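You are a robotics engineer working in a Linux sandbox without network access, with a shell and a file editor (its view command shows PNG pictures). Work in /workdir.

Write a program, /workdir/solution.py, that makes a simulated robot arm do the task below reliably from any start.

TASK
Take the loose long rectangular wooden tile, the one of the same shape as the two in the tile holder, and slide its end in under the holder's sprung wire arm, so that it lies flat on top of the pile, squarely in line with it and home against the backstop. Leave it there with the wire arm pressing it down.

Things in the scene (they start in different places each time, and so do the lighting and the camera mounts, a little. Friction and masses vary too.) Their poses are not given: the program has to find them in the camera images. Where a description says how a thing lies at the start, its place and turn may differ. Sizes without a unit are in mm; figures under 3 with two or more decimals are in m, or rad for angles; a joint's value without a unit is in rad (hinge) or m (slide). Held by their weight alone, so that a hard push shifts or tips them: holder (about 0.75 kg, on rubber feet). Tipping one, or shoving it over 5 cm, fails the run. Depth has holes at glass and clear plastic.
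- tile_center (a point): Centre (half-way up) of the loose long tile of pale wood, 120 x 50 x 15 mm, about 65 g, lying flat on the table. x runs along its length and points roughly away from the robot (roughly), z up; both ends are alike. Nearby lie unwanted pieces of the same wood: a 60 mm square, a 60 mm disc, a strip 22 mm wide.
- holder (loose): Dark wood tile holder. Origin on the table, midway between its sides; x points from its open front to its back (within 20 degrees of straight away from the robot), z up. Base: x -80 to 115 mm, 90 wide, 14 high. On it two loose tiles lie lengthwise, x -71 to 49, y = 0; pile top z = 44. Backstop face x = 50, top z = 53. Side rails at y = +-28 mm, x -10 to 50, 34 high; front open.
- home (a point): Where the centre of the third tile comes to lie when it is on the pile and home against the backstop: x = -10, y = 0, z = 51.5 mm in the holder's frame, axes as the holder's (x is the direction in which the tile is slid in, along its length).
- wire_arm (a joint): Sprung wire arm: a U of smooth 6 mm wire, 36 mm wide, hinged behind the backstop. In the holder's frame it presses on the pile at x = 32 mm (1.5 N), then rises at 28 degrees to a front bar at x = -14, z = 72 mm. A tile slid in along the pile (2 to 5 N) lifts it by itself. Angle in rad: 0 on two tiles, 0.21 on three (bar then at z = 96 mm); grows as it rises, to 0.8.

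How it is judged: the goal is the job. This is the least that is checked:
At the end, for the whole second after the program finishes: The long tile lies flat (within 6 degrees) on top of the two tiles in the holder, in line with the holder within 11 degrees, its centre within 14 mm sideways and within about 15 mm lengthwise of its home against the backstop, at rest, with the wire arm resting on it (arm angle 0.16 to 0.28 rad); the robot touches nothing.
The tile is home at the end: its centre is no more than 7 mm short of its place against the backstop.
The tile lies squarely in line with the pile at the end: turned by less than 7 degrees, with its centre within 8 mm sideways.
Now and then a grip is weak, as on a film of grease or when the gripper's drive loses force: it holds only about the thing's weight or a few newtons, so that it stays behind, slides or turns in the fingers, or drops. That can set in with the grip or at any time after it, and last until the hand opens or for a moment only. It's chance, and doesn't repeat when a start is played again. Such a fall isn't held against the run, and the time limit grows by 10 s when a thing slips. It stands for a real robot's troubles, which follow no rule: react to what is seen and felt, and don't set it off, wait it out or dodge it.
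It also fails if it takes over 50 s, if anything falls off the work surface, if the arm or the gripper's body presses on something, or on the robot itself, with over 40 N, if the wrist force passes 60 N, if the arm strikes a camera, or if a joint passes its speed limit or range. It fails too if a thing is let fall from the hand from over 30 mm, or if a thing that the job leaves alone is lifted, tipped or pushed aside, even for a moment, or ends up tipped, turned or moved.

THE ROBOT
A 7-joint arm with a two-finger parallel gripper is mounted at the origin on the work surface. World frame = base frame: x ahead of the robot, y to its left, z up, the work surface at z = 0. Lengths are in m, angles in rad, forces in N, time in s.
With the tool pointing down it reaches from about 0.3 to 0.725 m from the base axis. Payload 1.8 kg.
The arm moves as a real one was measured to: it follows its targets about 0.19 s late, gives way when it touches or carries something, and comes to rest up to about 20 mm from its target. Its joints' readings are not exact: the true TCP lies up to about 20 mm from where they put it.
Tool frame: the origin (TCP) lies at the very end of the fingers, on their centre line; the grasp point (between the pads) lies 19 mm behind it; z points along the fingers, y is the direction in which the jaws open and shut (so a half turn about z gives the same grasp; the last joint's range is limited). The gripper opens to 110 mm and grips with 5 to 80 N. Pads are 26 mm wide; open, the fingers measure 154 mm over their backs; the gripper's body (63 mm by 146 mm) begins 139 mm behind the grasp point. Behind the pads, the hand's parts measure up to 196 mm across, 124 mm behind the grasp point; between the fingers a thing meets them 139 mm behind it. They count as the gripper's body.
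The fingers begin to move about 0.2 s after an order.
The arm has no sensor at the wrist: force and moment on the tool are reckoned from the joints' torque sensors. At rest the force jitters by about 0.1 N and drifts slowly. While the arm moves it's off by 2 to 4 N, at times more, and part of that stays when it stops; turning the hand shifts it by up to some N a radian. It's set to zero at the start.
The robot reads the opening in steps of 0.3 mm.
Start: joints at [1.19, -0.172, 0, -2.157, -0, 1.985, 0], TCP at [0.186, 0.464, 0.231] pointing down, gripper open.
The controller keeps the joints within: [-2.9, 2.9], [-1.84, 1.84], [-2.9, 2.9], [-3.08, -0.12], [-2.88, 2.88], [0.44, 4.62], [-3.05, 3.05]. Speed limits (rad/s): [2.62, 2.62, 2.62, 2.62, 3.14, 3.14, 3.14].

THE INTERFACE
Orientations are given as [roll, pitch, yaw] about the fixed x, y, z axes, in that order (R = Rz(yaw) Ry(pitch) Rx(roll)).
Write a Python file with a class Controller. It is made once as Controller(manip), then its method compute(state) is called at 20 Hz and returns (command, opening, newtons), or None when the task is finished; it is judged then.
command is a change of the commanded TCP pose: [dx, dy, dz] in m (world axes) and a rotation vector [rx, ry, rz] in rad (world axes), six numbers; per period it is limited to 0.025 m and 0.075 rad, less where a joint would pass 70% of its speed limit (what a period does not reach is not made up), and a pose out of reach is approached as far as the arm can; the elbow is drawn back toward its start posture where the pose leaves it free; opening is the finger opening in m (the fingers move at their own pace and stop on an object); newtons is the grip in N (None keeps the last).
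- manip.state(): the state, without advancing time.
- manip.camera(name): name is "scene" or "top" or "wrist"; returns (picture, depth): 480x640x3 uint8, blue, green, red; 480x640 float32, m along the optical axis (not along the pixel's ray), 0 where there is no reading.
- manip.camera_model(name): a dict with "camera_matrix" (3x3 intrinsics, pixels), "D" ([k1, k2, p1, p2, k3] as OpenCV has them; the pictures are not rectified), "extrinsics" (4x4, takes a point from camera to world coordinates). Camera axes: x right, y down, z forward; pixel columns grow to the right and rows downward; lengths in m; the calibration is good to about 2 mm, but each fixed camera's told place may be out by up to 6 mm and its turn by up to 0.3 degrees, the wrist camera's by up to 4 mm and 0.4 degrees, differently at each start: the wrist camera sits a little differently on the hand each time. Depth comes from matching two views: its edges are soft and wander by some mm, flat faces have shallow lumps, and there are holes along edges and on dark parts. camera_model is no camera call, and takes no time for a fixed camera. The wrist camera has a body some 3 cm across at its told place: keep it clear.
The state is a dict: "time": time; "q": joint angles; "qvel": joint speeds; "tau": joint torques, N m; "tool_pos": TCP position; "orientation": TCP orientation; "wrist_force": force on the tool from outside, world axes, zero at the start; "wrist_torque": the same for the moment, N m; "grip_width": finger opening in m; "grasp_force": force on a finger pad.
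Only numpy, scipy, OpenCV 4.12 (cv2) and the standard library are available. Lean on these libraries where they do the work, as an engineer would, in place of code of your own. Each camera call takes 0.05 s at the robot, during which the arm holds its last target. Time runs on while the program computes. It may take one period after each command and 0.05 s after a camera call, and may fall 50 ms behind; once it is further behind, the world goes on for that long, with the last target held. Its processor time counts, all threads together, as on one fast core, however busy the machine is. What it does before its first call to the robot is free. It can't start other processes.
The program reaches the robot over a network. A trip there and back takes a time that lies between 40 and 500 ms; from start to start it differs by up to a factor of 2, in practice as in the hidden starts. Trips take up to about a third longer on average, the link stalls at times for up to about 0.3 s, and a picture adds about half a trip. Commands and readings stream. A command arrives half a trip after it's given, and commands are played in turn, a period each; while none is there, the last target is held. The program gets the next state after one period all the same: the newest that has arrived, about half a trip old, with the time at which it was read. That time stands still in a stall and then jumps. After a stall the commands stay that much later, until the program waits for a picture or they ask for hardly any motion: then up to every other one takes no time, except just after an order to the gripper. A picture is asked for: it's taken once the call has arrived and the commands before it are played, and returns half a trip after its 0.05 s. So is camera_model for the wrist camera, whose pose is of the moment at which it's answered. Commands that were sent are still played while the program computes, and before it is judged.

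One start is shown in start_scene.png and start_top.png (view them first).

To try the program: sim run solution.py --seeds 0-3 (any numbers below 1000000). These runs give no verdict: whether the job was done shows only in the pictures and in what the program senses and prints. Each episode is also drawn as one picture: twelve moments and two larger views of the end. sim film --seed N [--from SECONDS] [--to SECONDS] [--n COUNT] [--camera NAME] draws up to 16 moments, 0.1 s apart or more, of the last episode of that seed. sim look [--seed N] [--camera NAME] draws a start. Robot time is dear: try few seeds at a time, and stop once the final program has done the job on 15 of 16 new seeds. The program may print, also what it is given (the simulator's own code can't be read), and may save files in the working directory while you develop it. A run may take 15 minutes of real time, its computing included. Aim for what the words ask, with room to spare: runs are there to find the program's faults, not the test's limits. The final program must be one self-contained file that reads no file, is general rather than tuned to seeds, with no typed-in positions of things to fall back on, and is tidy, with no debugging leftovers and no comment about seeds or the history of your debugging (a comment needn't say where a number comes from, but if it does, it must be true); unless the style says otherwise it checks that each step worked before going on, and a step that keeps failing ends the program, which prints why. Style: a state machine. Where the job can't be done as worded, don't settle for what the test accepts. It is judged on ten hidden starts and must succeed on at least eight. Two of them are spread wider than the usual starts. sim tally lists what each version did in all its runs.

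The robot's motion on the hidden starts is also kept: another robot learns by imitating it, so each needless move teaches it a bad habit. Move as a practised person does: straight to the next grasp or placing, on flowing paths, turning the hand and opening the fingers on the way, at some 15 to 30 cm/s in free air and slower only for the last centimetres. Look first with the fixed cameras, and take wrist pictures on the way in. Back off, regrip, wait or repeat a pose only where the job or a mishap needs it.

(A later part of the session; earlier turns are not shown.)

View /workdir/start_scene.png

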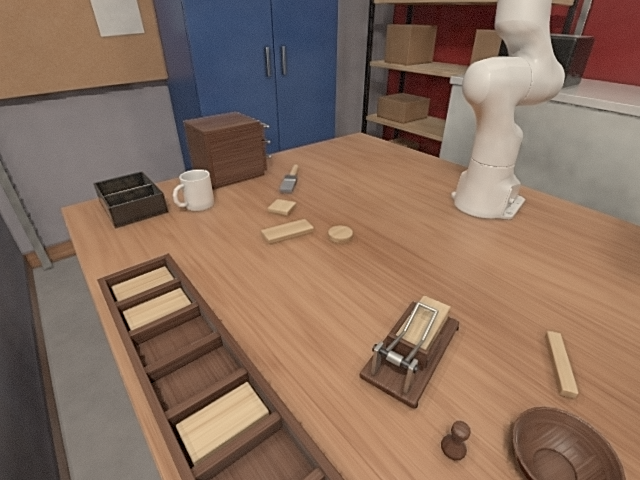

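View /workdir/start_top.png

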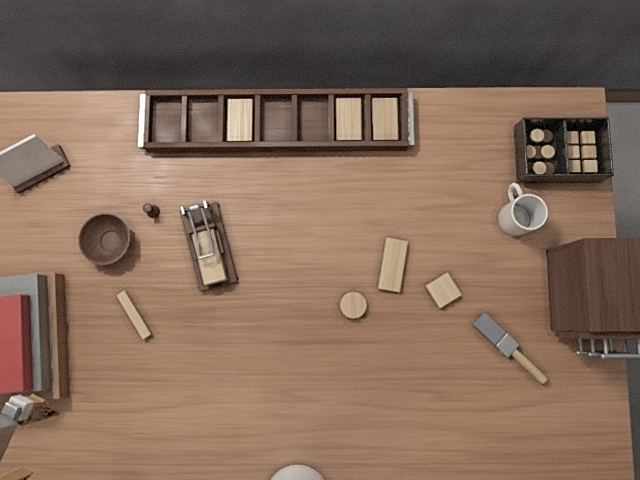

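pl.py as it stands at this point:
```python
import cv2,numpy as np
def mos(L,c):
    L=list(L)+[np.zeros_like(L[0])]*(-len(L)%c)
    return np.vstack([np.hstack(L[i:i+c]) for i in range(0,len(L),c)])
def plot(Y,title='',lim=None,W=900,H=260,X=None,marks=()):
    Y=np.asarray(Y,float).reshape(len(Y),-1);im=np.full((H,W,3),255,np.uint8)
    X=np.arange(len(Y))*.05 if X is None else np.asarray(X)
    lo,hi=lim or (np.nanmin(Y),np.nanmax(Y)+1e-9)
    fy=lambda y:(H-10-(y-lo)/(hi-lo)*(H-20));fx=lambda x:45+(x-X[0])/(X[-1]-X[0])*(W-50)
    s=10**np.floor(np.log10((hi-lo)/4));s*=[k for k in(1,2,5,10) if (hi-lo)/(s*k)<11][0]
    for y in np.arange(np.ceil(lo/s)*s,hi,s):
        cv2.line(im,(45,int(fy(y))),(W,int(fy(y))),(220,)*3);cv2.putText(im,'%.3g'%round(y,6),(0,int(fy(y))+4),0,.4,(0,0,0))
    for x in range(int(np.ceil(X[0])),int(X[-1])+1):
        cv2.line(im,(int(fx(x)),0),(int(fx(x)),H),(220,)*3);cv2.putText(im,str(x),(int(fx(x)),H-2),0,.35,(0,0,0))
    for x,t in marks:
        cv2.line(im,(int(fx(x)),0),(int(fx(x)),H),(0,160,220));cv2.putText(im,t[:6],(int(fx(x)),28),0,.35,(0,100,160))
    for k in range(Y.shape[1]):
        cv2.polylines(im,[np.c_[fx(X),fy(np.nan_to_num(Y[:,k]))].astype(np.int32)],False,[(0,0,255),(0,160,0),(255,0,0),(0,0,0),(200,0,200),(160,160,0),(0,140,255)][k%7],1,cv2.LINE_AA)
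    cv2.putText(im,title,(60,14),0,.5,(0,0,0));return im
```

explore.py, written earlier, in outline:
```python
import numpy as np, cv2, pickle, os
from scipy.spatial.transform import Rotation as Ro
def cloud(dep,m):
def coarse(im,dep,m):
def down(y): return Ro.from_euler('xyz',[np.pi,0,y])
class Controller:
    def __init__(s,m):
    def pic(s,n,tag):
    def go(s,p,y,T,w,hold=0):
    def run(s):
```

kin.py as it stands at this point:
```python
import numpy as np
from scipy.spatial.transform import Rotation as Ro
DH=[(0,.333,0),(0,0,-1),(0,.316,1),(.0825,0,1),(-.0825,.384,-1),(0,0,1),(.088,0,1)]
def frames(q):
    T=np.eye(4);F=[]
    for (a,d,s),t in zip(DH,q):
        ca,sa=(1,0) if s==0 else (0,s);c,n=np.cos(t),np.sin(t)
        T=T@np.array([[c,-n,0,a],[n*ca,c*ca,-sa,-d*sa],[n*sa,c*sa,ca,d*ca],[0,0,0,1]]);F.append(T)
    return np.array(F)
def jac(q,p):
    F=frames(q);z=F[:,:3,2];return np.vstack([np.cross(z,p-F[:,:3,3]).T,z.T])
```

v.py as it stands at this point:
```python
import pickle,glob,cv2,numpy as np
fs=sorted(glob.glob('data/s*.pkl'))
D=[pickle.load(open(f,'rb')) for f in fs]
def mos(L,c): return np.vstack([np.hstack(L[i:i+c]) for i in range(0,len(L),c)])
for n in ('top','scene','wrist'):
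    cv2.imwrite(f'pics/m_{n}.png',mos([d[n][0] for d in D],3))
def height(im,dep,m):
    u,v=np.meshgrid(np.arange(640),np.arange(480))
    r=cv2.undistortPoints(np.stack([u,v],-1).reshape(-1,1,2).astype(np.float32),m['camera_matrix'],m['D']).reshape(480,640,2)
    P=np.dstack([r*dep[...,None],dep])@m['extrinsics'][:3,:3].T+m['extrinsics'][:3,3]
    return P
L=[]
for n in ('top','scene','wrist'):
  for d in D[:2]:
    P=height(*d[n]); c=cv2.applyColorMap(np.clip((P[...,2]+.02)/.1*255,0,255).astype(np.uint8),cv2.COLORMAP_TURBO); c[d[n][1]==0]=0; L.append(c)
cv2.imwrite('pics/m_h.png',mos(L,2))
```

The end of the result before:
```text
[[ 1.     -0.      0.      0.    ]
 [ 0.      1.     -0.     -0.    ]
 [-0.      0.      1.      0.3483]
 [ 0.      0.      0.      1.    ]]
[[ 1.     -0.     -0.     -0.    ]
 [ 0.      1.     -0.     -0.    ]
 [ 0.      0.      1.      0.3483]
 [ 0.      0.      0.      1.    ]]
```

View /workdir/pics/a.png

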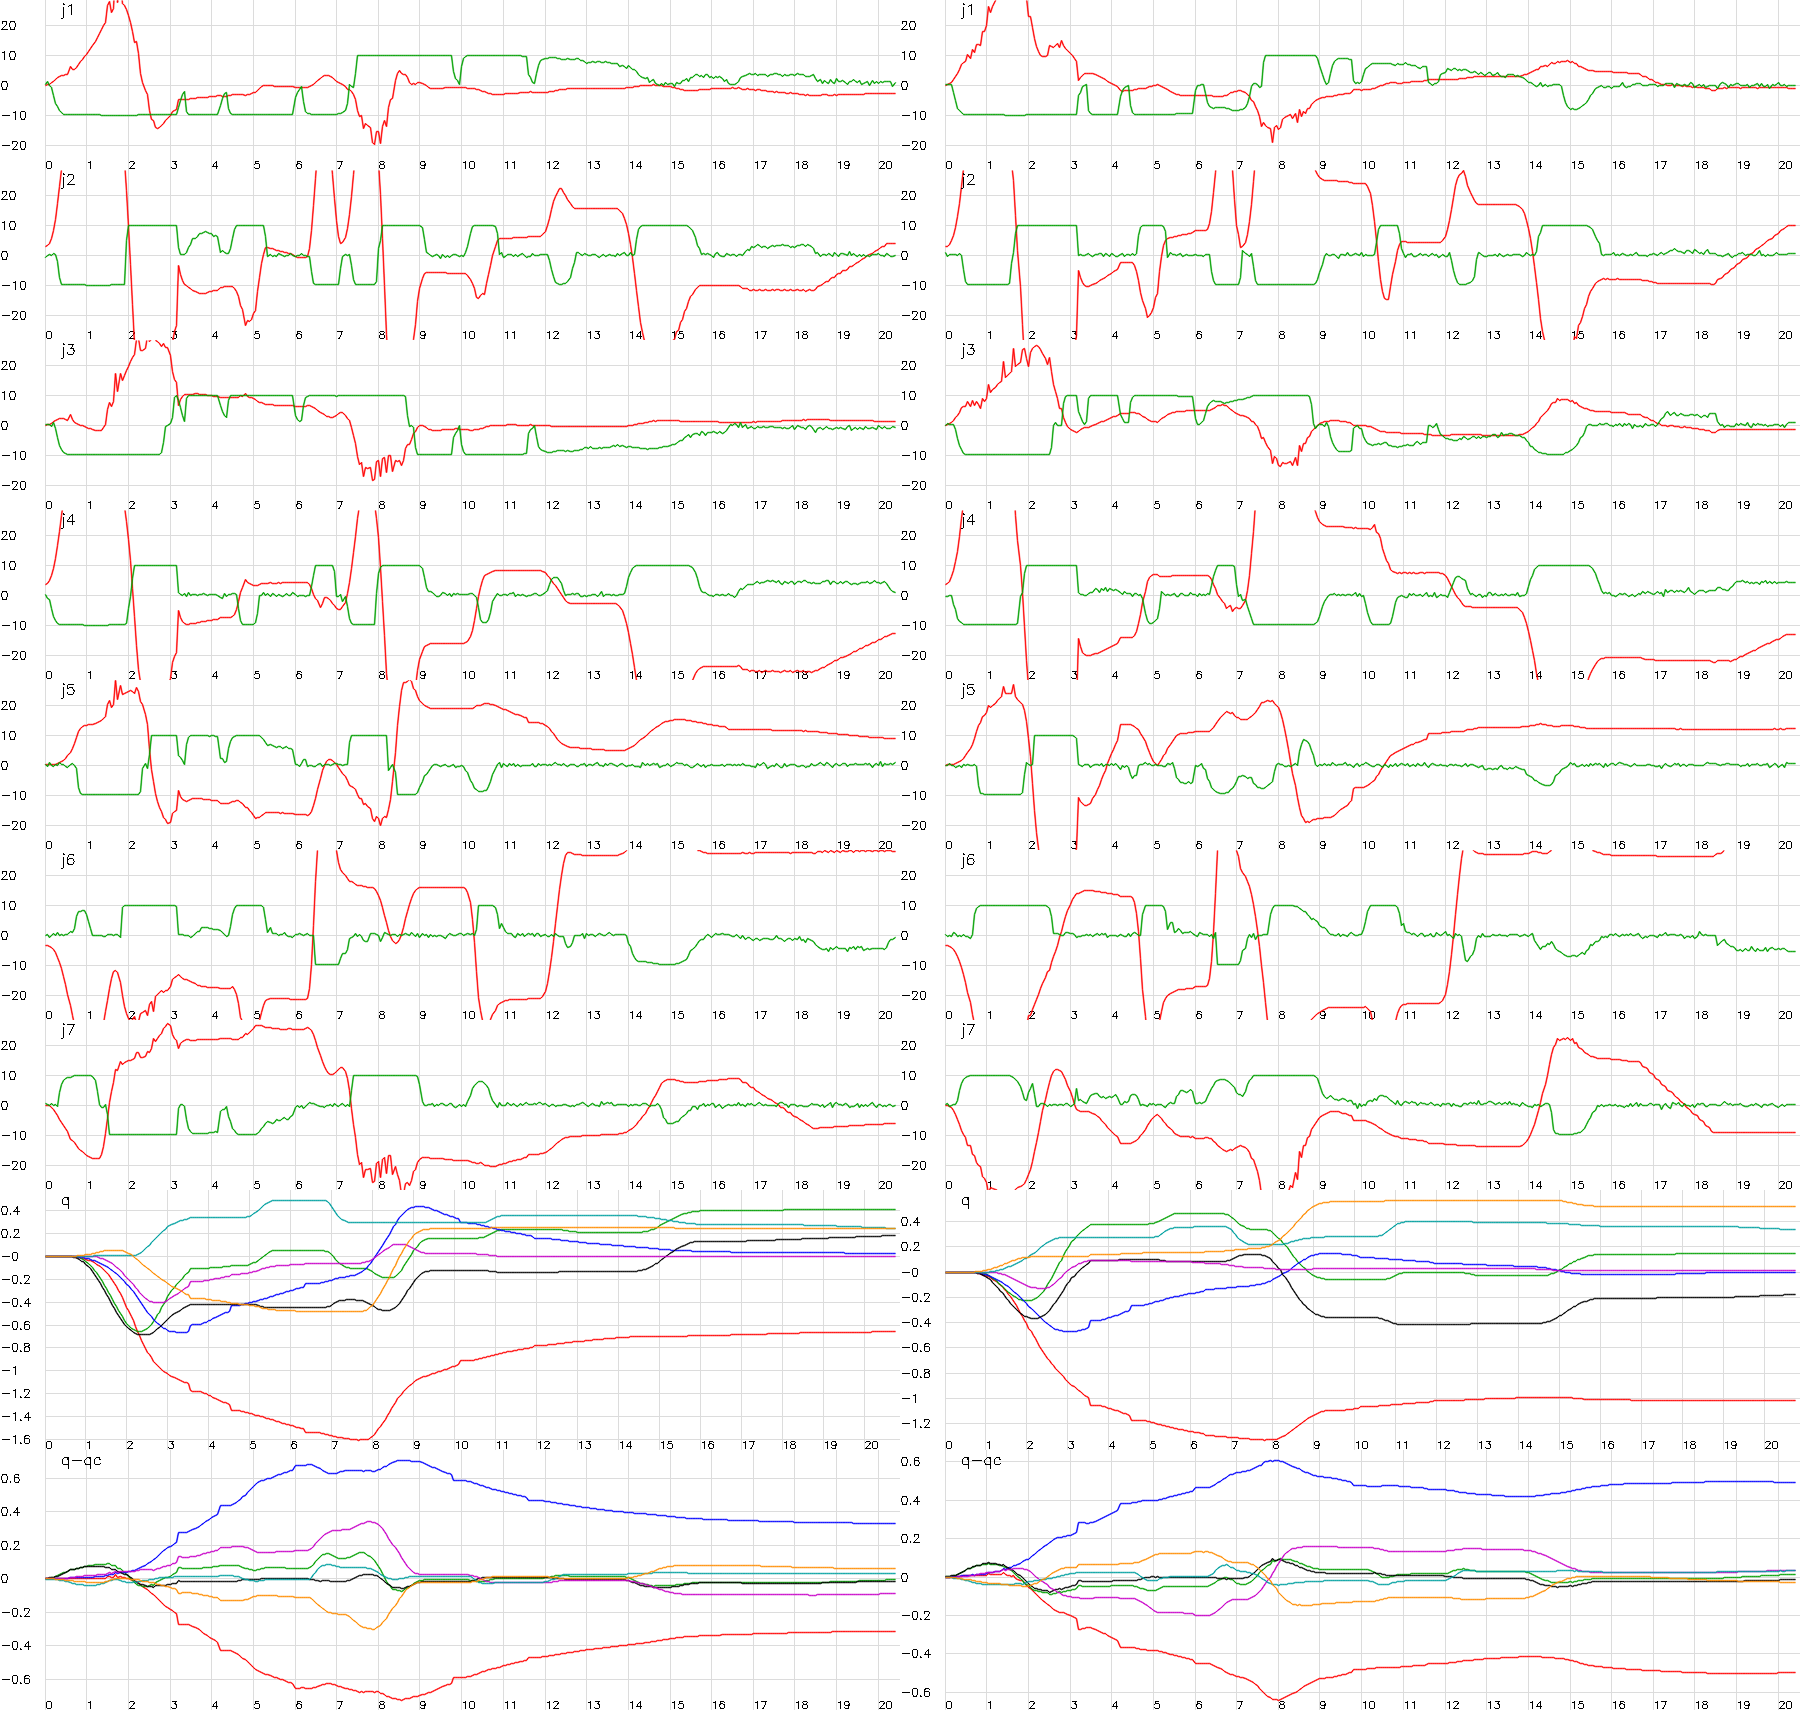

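```bash
cd /workdir; cat > fit.py <<'E'
import pickle,glob
from pl import *
from explore import *
from kin import *
from scipy.optimize import least_squares
np.set_printoptions(precision=4,suppress=True,linewidth=200)
X=np.eye(4);X[2,3]=.3483
R=[]
for j,f in enumerate(sorted(glob.glob('data/e_*'))):
    log,pics,t,h=pickle.load(open(f,'rb'))
    trip=np.median([p['st1']['time']-p['st']['time'] for p in pics[1:]])
    ts=np.array([l[2]['time'] for l in log]);Q=np.array([l[2]['q'] for l in log])
    tc=ts.copy()
    for i in range(1,len(tc)):
        if i==1 or ts[i]-ts[i-1]>.35: pass
    for p in pics:
        pass
    # issue times
    tc=[pics[1]['st1']['time']];pt=[p['st1']['time'] for p in pics[2:]];p0=[p['st0']['time'] for p in pics[2:]]
    for i in range(1,len(log)):
        k=[a for a,b in zip(pt,p0) if abs(b-ts[i])<1e-6];tc.append(k[0] if k else tc[-1]+.05)
    tc=np.array(tc)+trip
    best=None
    for g in (.01,.015,.02,.025,.03,.04):
      q=np.array([1.19,-.172,0,-2.157,0,1.985,0]);q0=q.copy();QC=[];off=(frames(q)[-1]@X)[:3,3]-log[0][2]['tool_pos']
      Roff=Ro.from_matrix(frames(q)[-1][:3,:3])*down(log[0][2]['orientation'][2]).inv()
      for l in log:
        for it in range(2):
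            T=frames(q)[-1]@X;J=jac(q,T[:3,3]);e=np.r_[l[0]+off-T[:3,3],(down(l[1])*Ro.from_matrix(T[:3,:3]).inv()).as_rotvec()]
            Ji=np.linalg.pinv(J);q=q+Ji@e+((np.eye(7)-Ji@J)@((q0-q)*[0,0,1,0,0,0,0])*g*2 if it==0 else 0)
        QC.append(q)
      QC=np.array(QC);er=np.abs(QC[:-7,2]-Q[7:,2]).mean();print(g,er,off)
      if best is None or er<best[0]:best=(er,QC)
    R.append((tc,best[1],ts,Q,np.array([jac(l[2]['q'],l[2]['tool_pos']) for l in log])))
def sim(x,tc,QC,ts):
    b,g,tau=x[:7]*1e-3,x[7:14]*1e-3,x[14:21];d=x[21]
    tt=np.arange(tc[0]-.5,ts[-1]+.1,.025);C=np.array([np.interp(tt-d,tc,QC[:,k]) for k in range(7)]).T
    q=C[0].copy();O=[]
    for c in C:
        e=c+g-q;q=q+(e-np.clip(e,-b,b))*(1-np.exp(-.025/tau));O.append(q)
    O=np.array(O);return np.array([np.interp(ts,tt,O[:,k]) for k in range(7)]).T
def res(x,full=False):
    o=[]
    for tc,QC,ts,Q,J in R:
        Qs=sim(x,tc,QC,ts);P=lambda Q:np.array([frames(q)[-1]@X for q in Q])
        A=P(Qs);B=P(Q) if id(Q) not in CA else CA[id(Q)];CA[id(Q)]=B
        e=np.c_[(B-A)[:,:3,3]*1e3,Ro.from_matrix(B[:,:3,:3]@A[:,:3,:3].transpose(0,2,1)).as_rotvec()*200]
        v=np.linalg.norm(np.gradient(B[:,:3,3],axis=0),axis=1)/.05
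        o.append(e if full else e/(1+v[:,None]/.05))
    return o if full else np.concatenate(o).ravel()
CA={}
r=least_squares(res,np.r_[[8,12,8,15,15,25,20],np.zeros(7),[.1]*7,.08],loss='soft_l1',max_nfev=25,diff_step=None)
print(r.x[:7],r.x[7:14],r.x[14:],np.std(r.fun));np.save('data/x.npy',r.x)
cv2.imwrite('pics/a.png',np.hstack([np.vstack([plot(e[:,:3],'res',(-10,10)),plot(e[:,3:]/200*57.3,'rot',(-1.5,1.5))]) for e in res(r.x,True)]))
E
time python3 fit.py
```

View /workdir/pics/a.png

```text
0.01 0.08582423054826531 [0.0003 0.0007 0.0014]
0.015 0.037194499792891876 [0.0003 0.0007 0.0014]
0.02 0.02221136826125187 [0.0003 0.0007 0.0014]
0.025 0.046486214427305154 [0.0003 0.0007 0.0014]
0.03 0.06882991096121081 [0.0003 0.0007 0.0014]
0.04 0.10009921549005103 [0.0003 0.0007 0.0014]
0.01 0.06398826943006306 [0.0003 0.0007 0.0014]
0.015 0.025726203016094178 [0.0003 0.0007 0.0014]
0.02 0.014829365519548596 [0.0003 0.0007 0.0014]
0.025 0.02901918186743518 [0.0003 0.0007 0.0014]
0.03 0.04093424447049002 [0.0003 0.0007 0.0014]
0.04 0.057888401752469905 [0.0003 0.0007 0.0014]
/workdir/fit.py:40: RuntimeWarning: overflow encountered in multiply
  e=c+g-q;q=q+(e-np.clip(e,-b,b))*(1-np.exp(-.025/tau));O.append(q)
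/workdir/kin.py:7: RuntimeWarning: invalid value encountered in cos
  ca,sa=(1,0) if s==0 else (0,s);c,n=np.cos(t),np.sin(t)
/workdir/kin.py:7: RuntimeWarning: invalid value encountered in sin
  ca,sa=(1,0) if s==0 else (0,s);c,n=np.cos(t),np.sin(t)
numpy/linalg/_linalg.py:2431: RuntimeWarning: invalid value encountered in det
  r = _umath_linalg.det(a, signature=signature)
Traceback (most recent call last):
  File "/workdir/fit.py", line 52, in <module>
    r=least_squares(res,np.r_[[8,12,8,15,15,25,20],np.zeros(7),[.1]*7,.08],loss='soft_l1',max_nfev=25,diff_step=None)
  File "/workdir/fit.py", line 47, in res
    e=np.c_[(B-A)[:,:3,3]*1e3,Ro.from_matrix(B[:,:3,:3]@A[:,:3,:3].transpose(0,2,1)).as_rotvec()*200]
                              ~~~~~~~~~~~~~~^^^^^^^^^^^^^^^^^^^^^^^^^^^^^^^^^^^^^^^^
  File "scipy/spatial/transform/_rotation.pyx", line 1159, in scipy.spatial.transform._rotation.Rotation.from_matrix
numpy.linalg.LinAlgError: SVD did not converge

real	0m17.894s
user	0m17.155s
sys	0m0.489s
```

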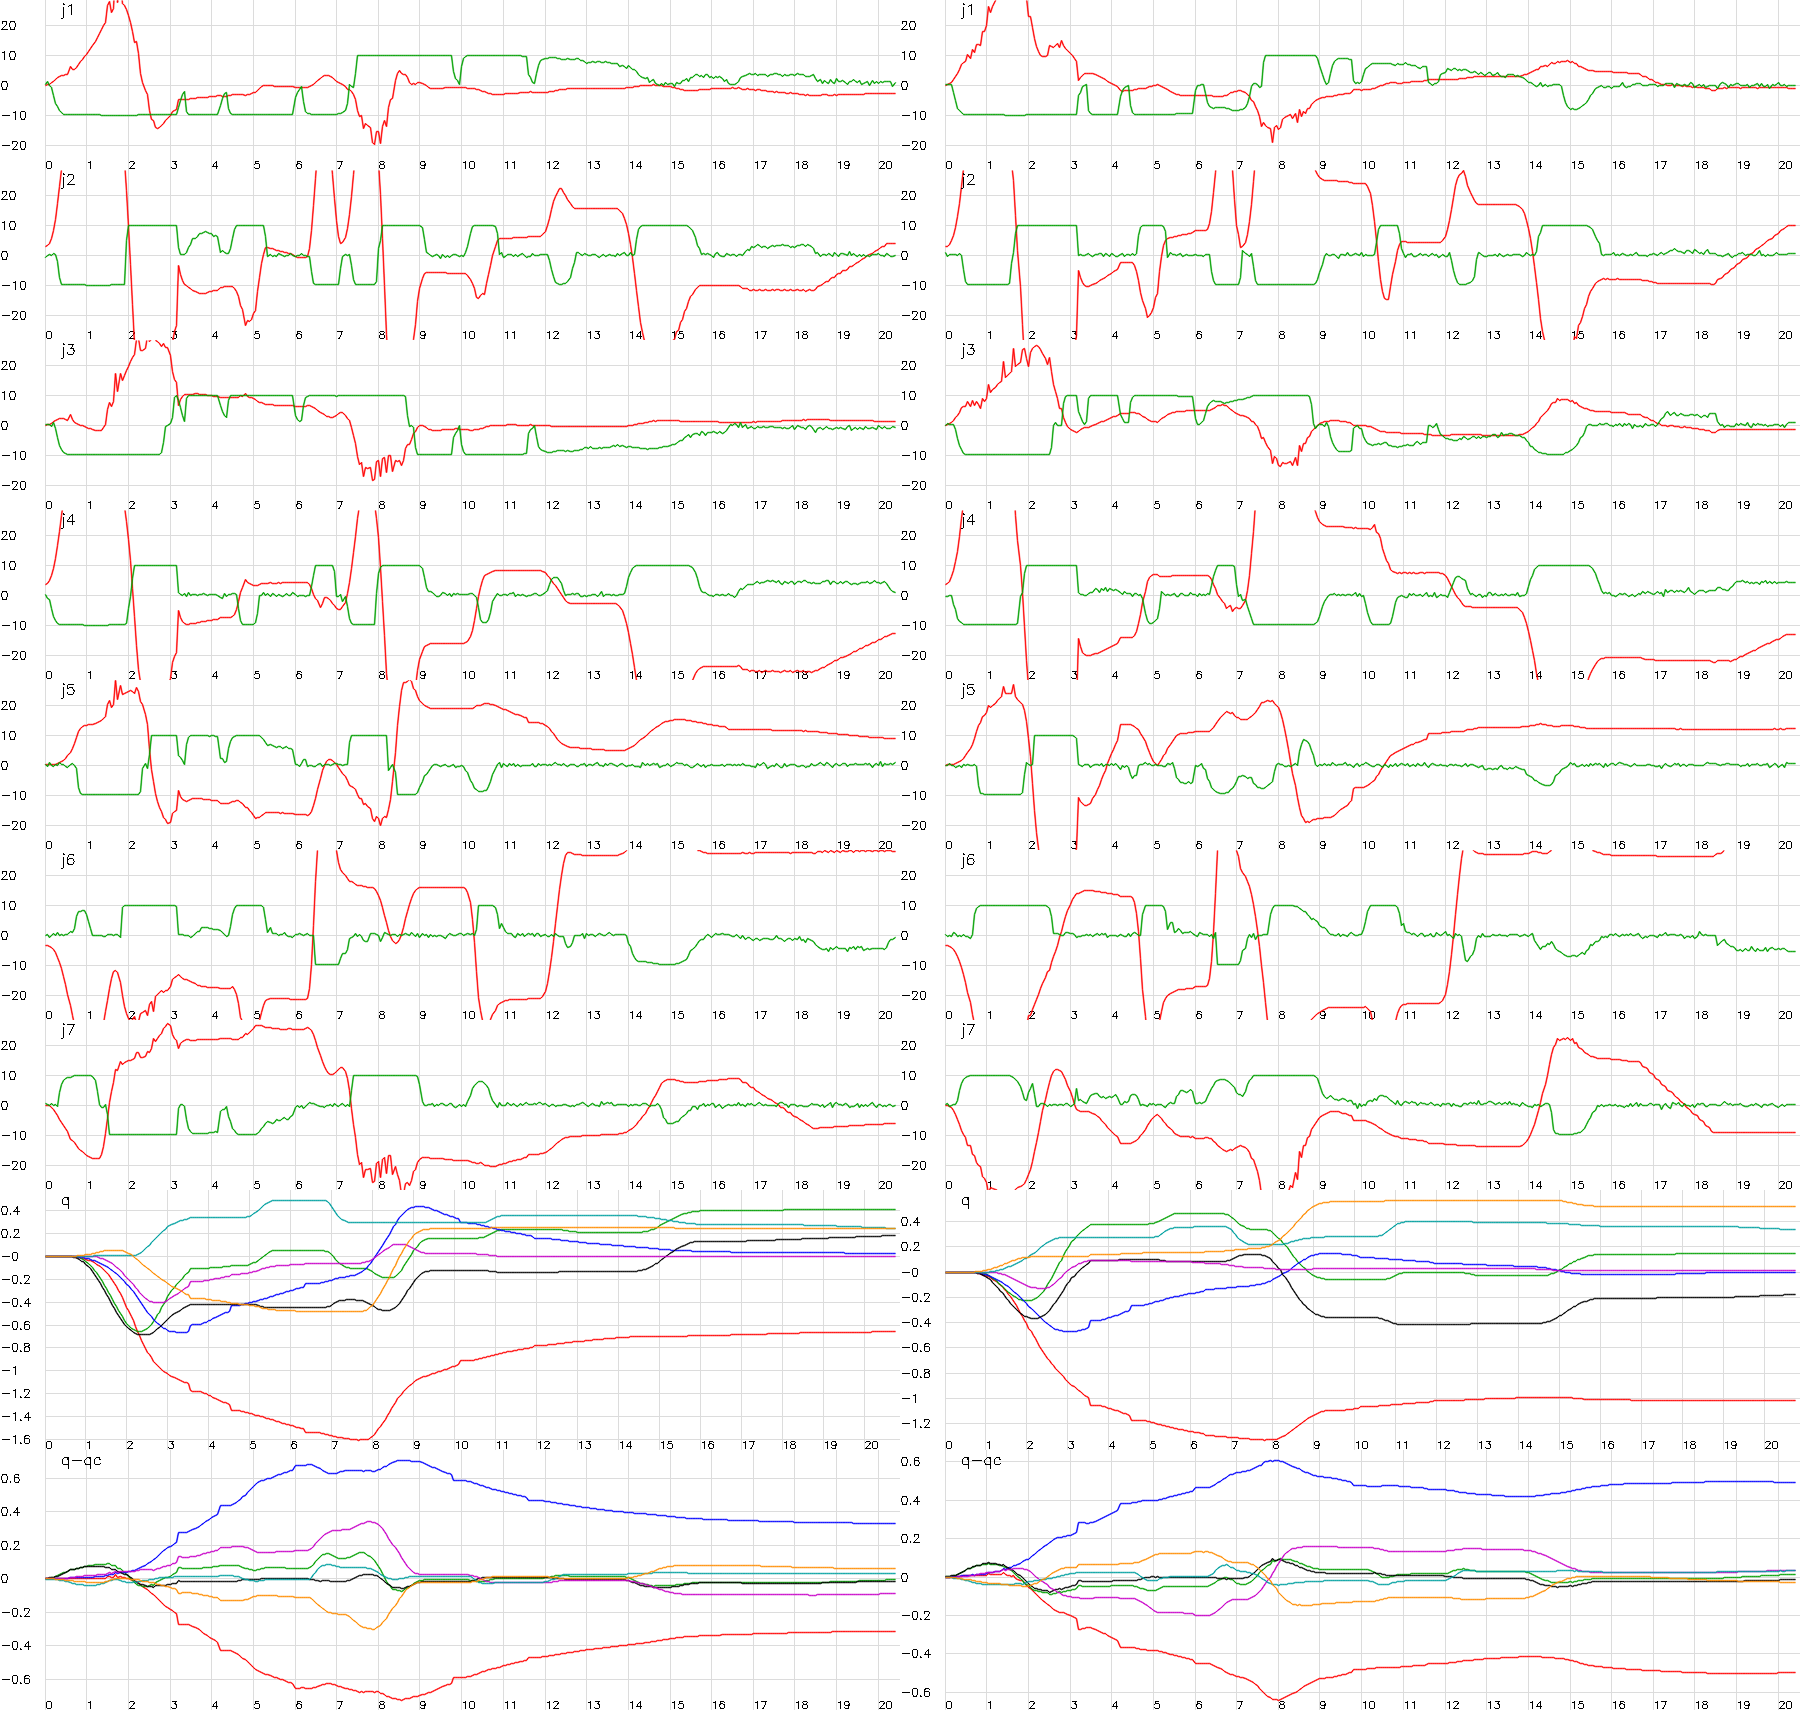

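```bash
cd /workdir; sed -i 's/for g in (.01,.015,.02,.025,.03,.04)/for g in (.019,)/; s/loss=.soft_l1.,max_nfev=25,diff_step=None/loss="soft_l1",max_nfev=20,x_scale=np.r_[[3]*14,[.03]*8],bounds=(np.r_[[0]*7,[-30]*7,[.02]*7,-.1],np.r_[[50]*14,[.4]*8])/' fit.py; time python3 fit.py && cp pics/a.png pics/fit.png
```

View /workdir/pics/fit.png

```text
0.019 0.020439032746916653 [0.0003 0.0007 0.0014]
0.019 0.012451383772428506 [0.0003 0.0007 0.0014]
[ 6.1334  1.2876  5.3386  3.7323 12.8984 12.9538 14.226 ] [-12.938    1.6979  12.7155  -8.7227   2.6057   8.1126  -1.4107] [0.02   0.1079 0.02   0.0964 0.02   0.1282 0.0441 0.2277] 0.9456210154191114

real	1m28.708s
user	1m25.862s
sys	0m0.525s
```

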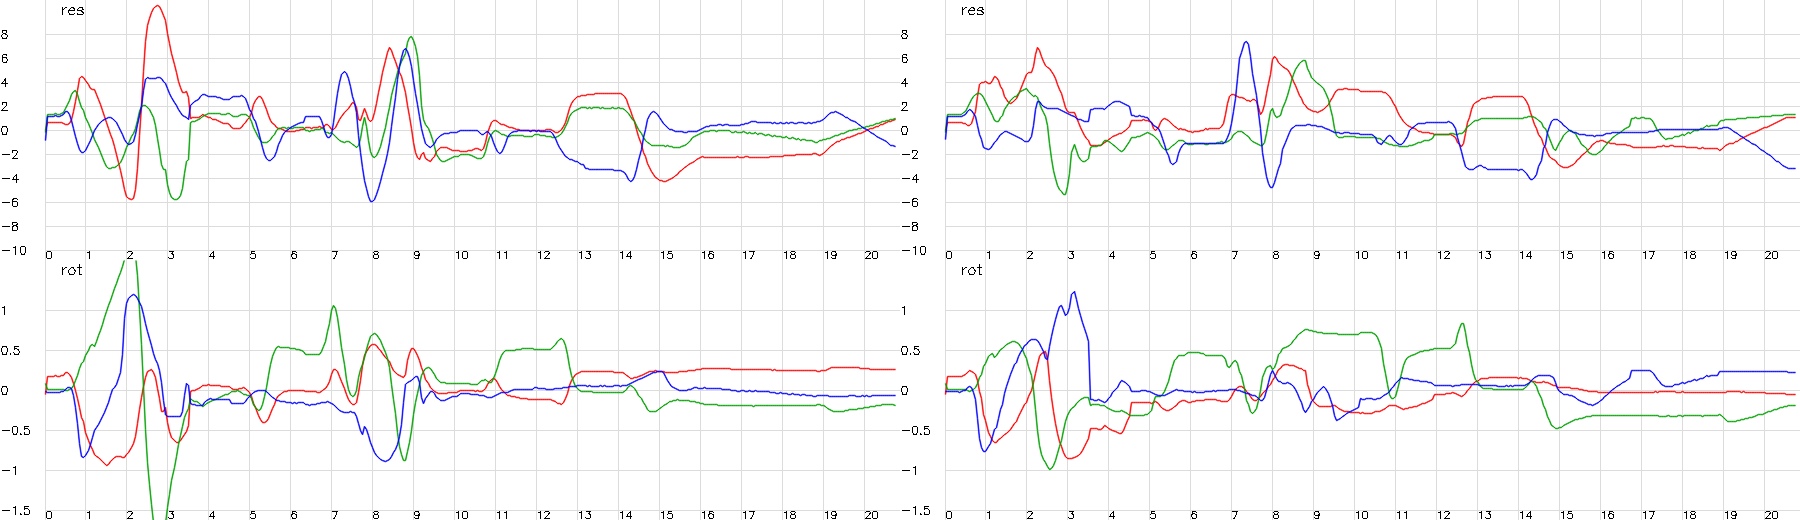

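```bash
cd /workdir; cat > fit2.py <<'E'
exec(open('fit.py').read().split('def sim')[0])
Kq=np.array([40,30,50,25,35,25,10.]);Dq=np.array([4,6,5,5,3,2,1.])
def fk(Q):
    Q=np.asarray(Q);T=np.broadcast_to(np.eye(4),Q.shape[:-1]+(4,4))
    for k,(a,d,s) in enumerate(DH):
        ca,sa=(1,0) if s==0 else (0,s);c,n=np.cos(Q[...,k]),np.sin(Q[...,k]);z=0*c
        T=T@np.stack([c,-n,z,a+z,n*ca,c*ca,z-sa,z-d*sa,n*sa,c*sa,z+ca,z+d*ca,z,z,z,z+1],-1).reshape(c.shape+(4,4))
    return T@X
def res(xs,full=False):
    o=[];n=len(xs)
    for tc,QC,ts,Q,J in R:
        tt=np.arange(tc[0]-.5,ts[-1]+.1,.025)
        C=np.array([[np.interp(tt-x[18],tc,QC[:,k]) for k in range(7)] for x in xs]).transpose(2,0,1)
        q=C[0].copy();v=q*0;O=[];f=xs[:,:7];g=xs[:,7:14]
        Cj=np.array([np.interp(tt,tc,QC[:,k]) for k in range(7)]).T
        key=id(Q)
        if key not in CA: CA[key]=np.array([jac(c,frames(c)[-1][:3,3]+.107*frames(c)[-1][:3,2]) for c in Cj])
        for c,Jt in zip(C,CA[key]):
            A=Jt[:3].T@Jt[:3];B=Jt[3:].T@Jt[3:]
            K=np.diag(Kq)+xs[:,14,None,None]*A+xs[:,15,None,None]*B
            D=np.diag(Dq)*xs[:,19,None,None]+xs[:,16,None,None]*A+xs[:,17,None,None]*B+K*.025
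            t=(K@(c-q)[...,None])[...,0]+g
            for it in range(3):
              for k in range(7):
                r=t[:,k]-(D[:,k]*v).sum(1)+D[:,k,k]*v[:,k];v[:,k]=(r-np.clip(r,-f[:,k],f[:,k]))/D[:,k,k]
            q=q+v*.025;O.append(q)
        O=np.array(O);Qs=np.array([[np.interp(ts,tt,O[:,i,k]) for k in range(7)] for i in range(n)]).transpose(0,2,1)
        A=fk(Qs);B=fk(Q);M=B[...,:3,:3]@A[...,:3,:3].swapaxes(-1,-2)
        e=np.concatenate([(B-A)[...,:3,3]*1e3,np.stack([M[...,2,1],M[...,0,2],M[...,1,0]],-1)*200],-1)
        vv=np.linalg.norm(np.gradient(B[:,:3,3],axis=0),axis=1)/.05
        o.append(e if full else (e/(1+vv[:,None]/.05)).reshape(n,-1))
    return o if full else np.concatenate(o,1)
CA={}
sc=np.r_[[.1]*14,100,5,10,1,.03,.2]
def jc(x):
    r=res(np.vstack([x,x+np.diag(sc*.05)]));return ((r[1:]-r[0])/(sc*.05)[:,None]).T
r=least_squares(lambda x:res(x[None])[0],np.r_[[.6,.8,.6,.8,.5,.5,.3],np.zeros(7),400,15,37,2,.03,1],jc,loss='soft_l1',max_nfev=30,x_scale=sc,bounds=(np.r_[[0]*7,[-3]*7,0,0,0,0,-.1,.1],np.r_[[4]*14,3000,100,300,30,.3,4]))
print(r.x[:7],r.x[7:14],r.x[14:],np.std(r.fun));np.save('data/x.npy',r.x)
cv2.imwrite('pics/fit.png',np.hstack([np.vstack([plot(e[0,:,:3],'res',(-10,10)),plot(e[0,:,3:]/200*57.3,'rot',(-1.5,1.5))]) for e in res(r.x[None],True)]))
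E
time python3 fit2.py
```

View /workdir/pics/fit.png

```text
0.019 0.020439032746916653 [0.0003 0.0007 0.0014]
0.019 0.012451383772428506 [0.0003 0.0007 0.0014]
[1.0118 0.8545 0.7517 0.6318 0.7533 0.7211 0.3286] [ 0.0611  1.3449 -0.1235 -1.0613 -0.0061 -0.1139  0.0656] [454.9449  16.4264  11.8015   1.       0.2133   0.686 ] 0.48651142478002596

real	1m10.055s
user	1m7.252s
sys	0m0.697s
```

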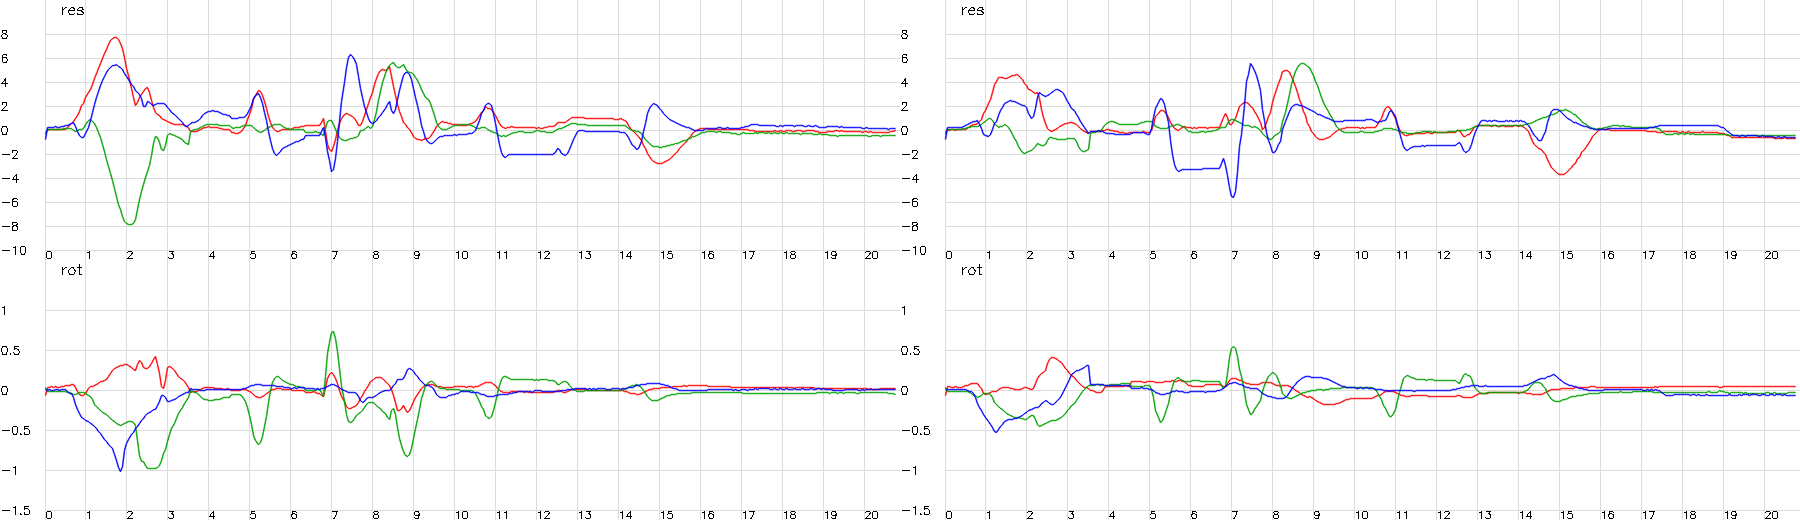

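```bash
cd /workdir; cat > v5.py <<'E'
import pickle,glob
from pl import *
from explore import *
np.set_printoptions(precision=4,suppress=True,linewidth=200)
D=[pickle.load(open(f,'rb')) for f in sorted(glob.glob('data/s*.pkl'))]
L=[]
for d in D:
    st=d['state'];T=np.eye(4);T[:3,:3]=Ro.from_euler('xyz',st['orientation']).as_matrix();T[:3,3]=st['tool_pos']
    im,dep,m=d['wrist'];X=np.linalg.inv(T)@m['extrinsics'];P=cloud(dep,m)@X[:3,:3].T+X[:3,3]
    Q=P[(dep>0)&(P[...,2]<.0)]
    o=np.zeros((450,900,3),np.uint8)
    for a,b,of in ((1,2,280),(0,2,700)):
        u=(Q[:,a]*2500+of).astype(int);v=(Q[:,b]*2500+440).astype(int);kk=(u>=0)&(u<900)&(v>=0)&(v<450);o[v[kk],u[kk]]=255
    for z in range(0,180,20): cv2.putText(o,str(z),(0,int(440-z*2.5)),0,.4,(0,255,255))
    L.append(o)
    h,e=np.histogram(Q[:,2],np.arange(-.18,-.10,.001));print([(round(e[i]*1e3),h[i]) for i in np.argsort(-h)[:6]])
log,pics,t,h=pickle.load(open(sorted(glob.glob('data/e_*'))[1],'rb'))
p=pics[-1];E=p['mod']['extrinsics'];P=cloud(p['dep'],p['mod'])@E[:3,:3].T+E[:3,3]
c=cv2.applyColorMap(np.clip((P[...,2])/.1*255,0,255).astype(np.uint8),cv2.COLORMAP_TURBO); c[p['dep']==0]=0
z=lambda a:cv2.resize(a[0:300,200:420],(450,613),interpolation=cv2.INTER_CUBIC)
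cv2.imwrite('pics/a.png',np.vstack([mos(L[:4],2),np.hstack([z(c),z(p['im']),z(pics[-2]['im']),z(pics[-3]['im'])])]))
E
python3 v5.py
```

View /workdir/pics/a.png

```text
[(-169, np.int64(2811)), (-167, np.int64(2726)), (-166, np.int64(2718)), (-168, np.int64(2718)), (-165, np.int64(2626)), (-164, np.int64(2589))]
[(-124, np.int64(2942)), (-170, np.int64(2862)), (-168, np.int64(2772)), (-167, np.int64(2692)), (-169, np.int64(2688)), (-171, np.int64(2609))]
[(-172, np.int64(3214)), (-171, np.int64(2971)), (-169, np.int64(2953)), (-170, np.int64(2915)), (-125, np.int64(2804)), (-168, np.int64(2780))]
[(-170, np.int64(2990)), (-125, np.int64(2891)), (-169, np.int64(2867)), (-168, np.int64(2772)), (-167, np.int64(2705)), (-166, np.int64(2700))]
[(-171, np.int64(3154)), (-172, np.int64(3101)), (-170, np.int64(2968)), (-169, np.int64(2906)), (-173, np.int64(2885)), (-168, np.int64(2700))]
[(-174, np.int64(3307)), (-173, np.int64(3186)), (-172, np.int64(3152)), (-171, np.int64(3026)), (-170, np.int64(2867)), (-169, np.int64(2765))]
```

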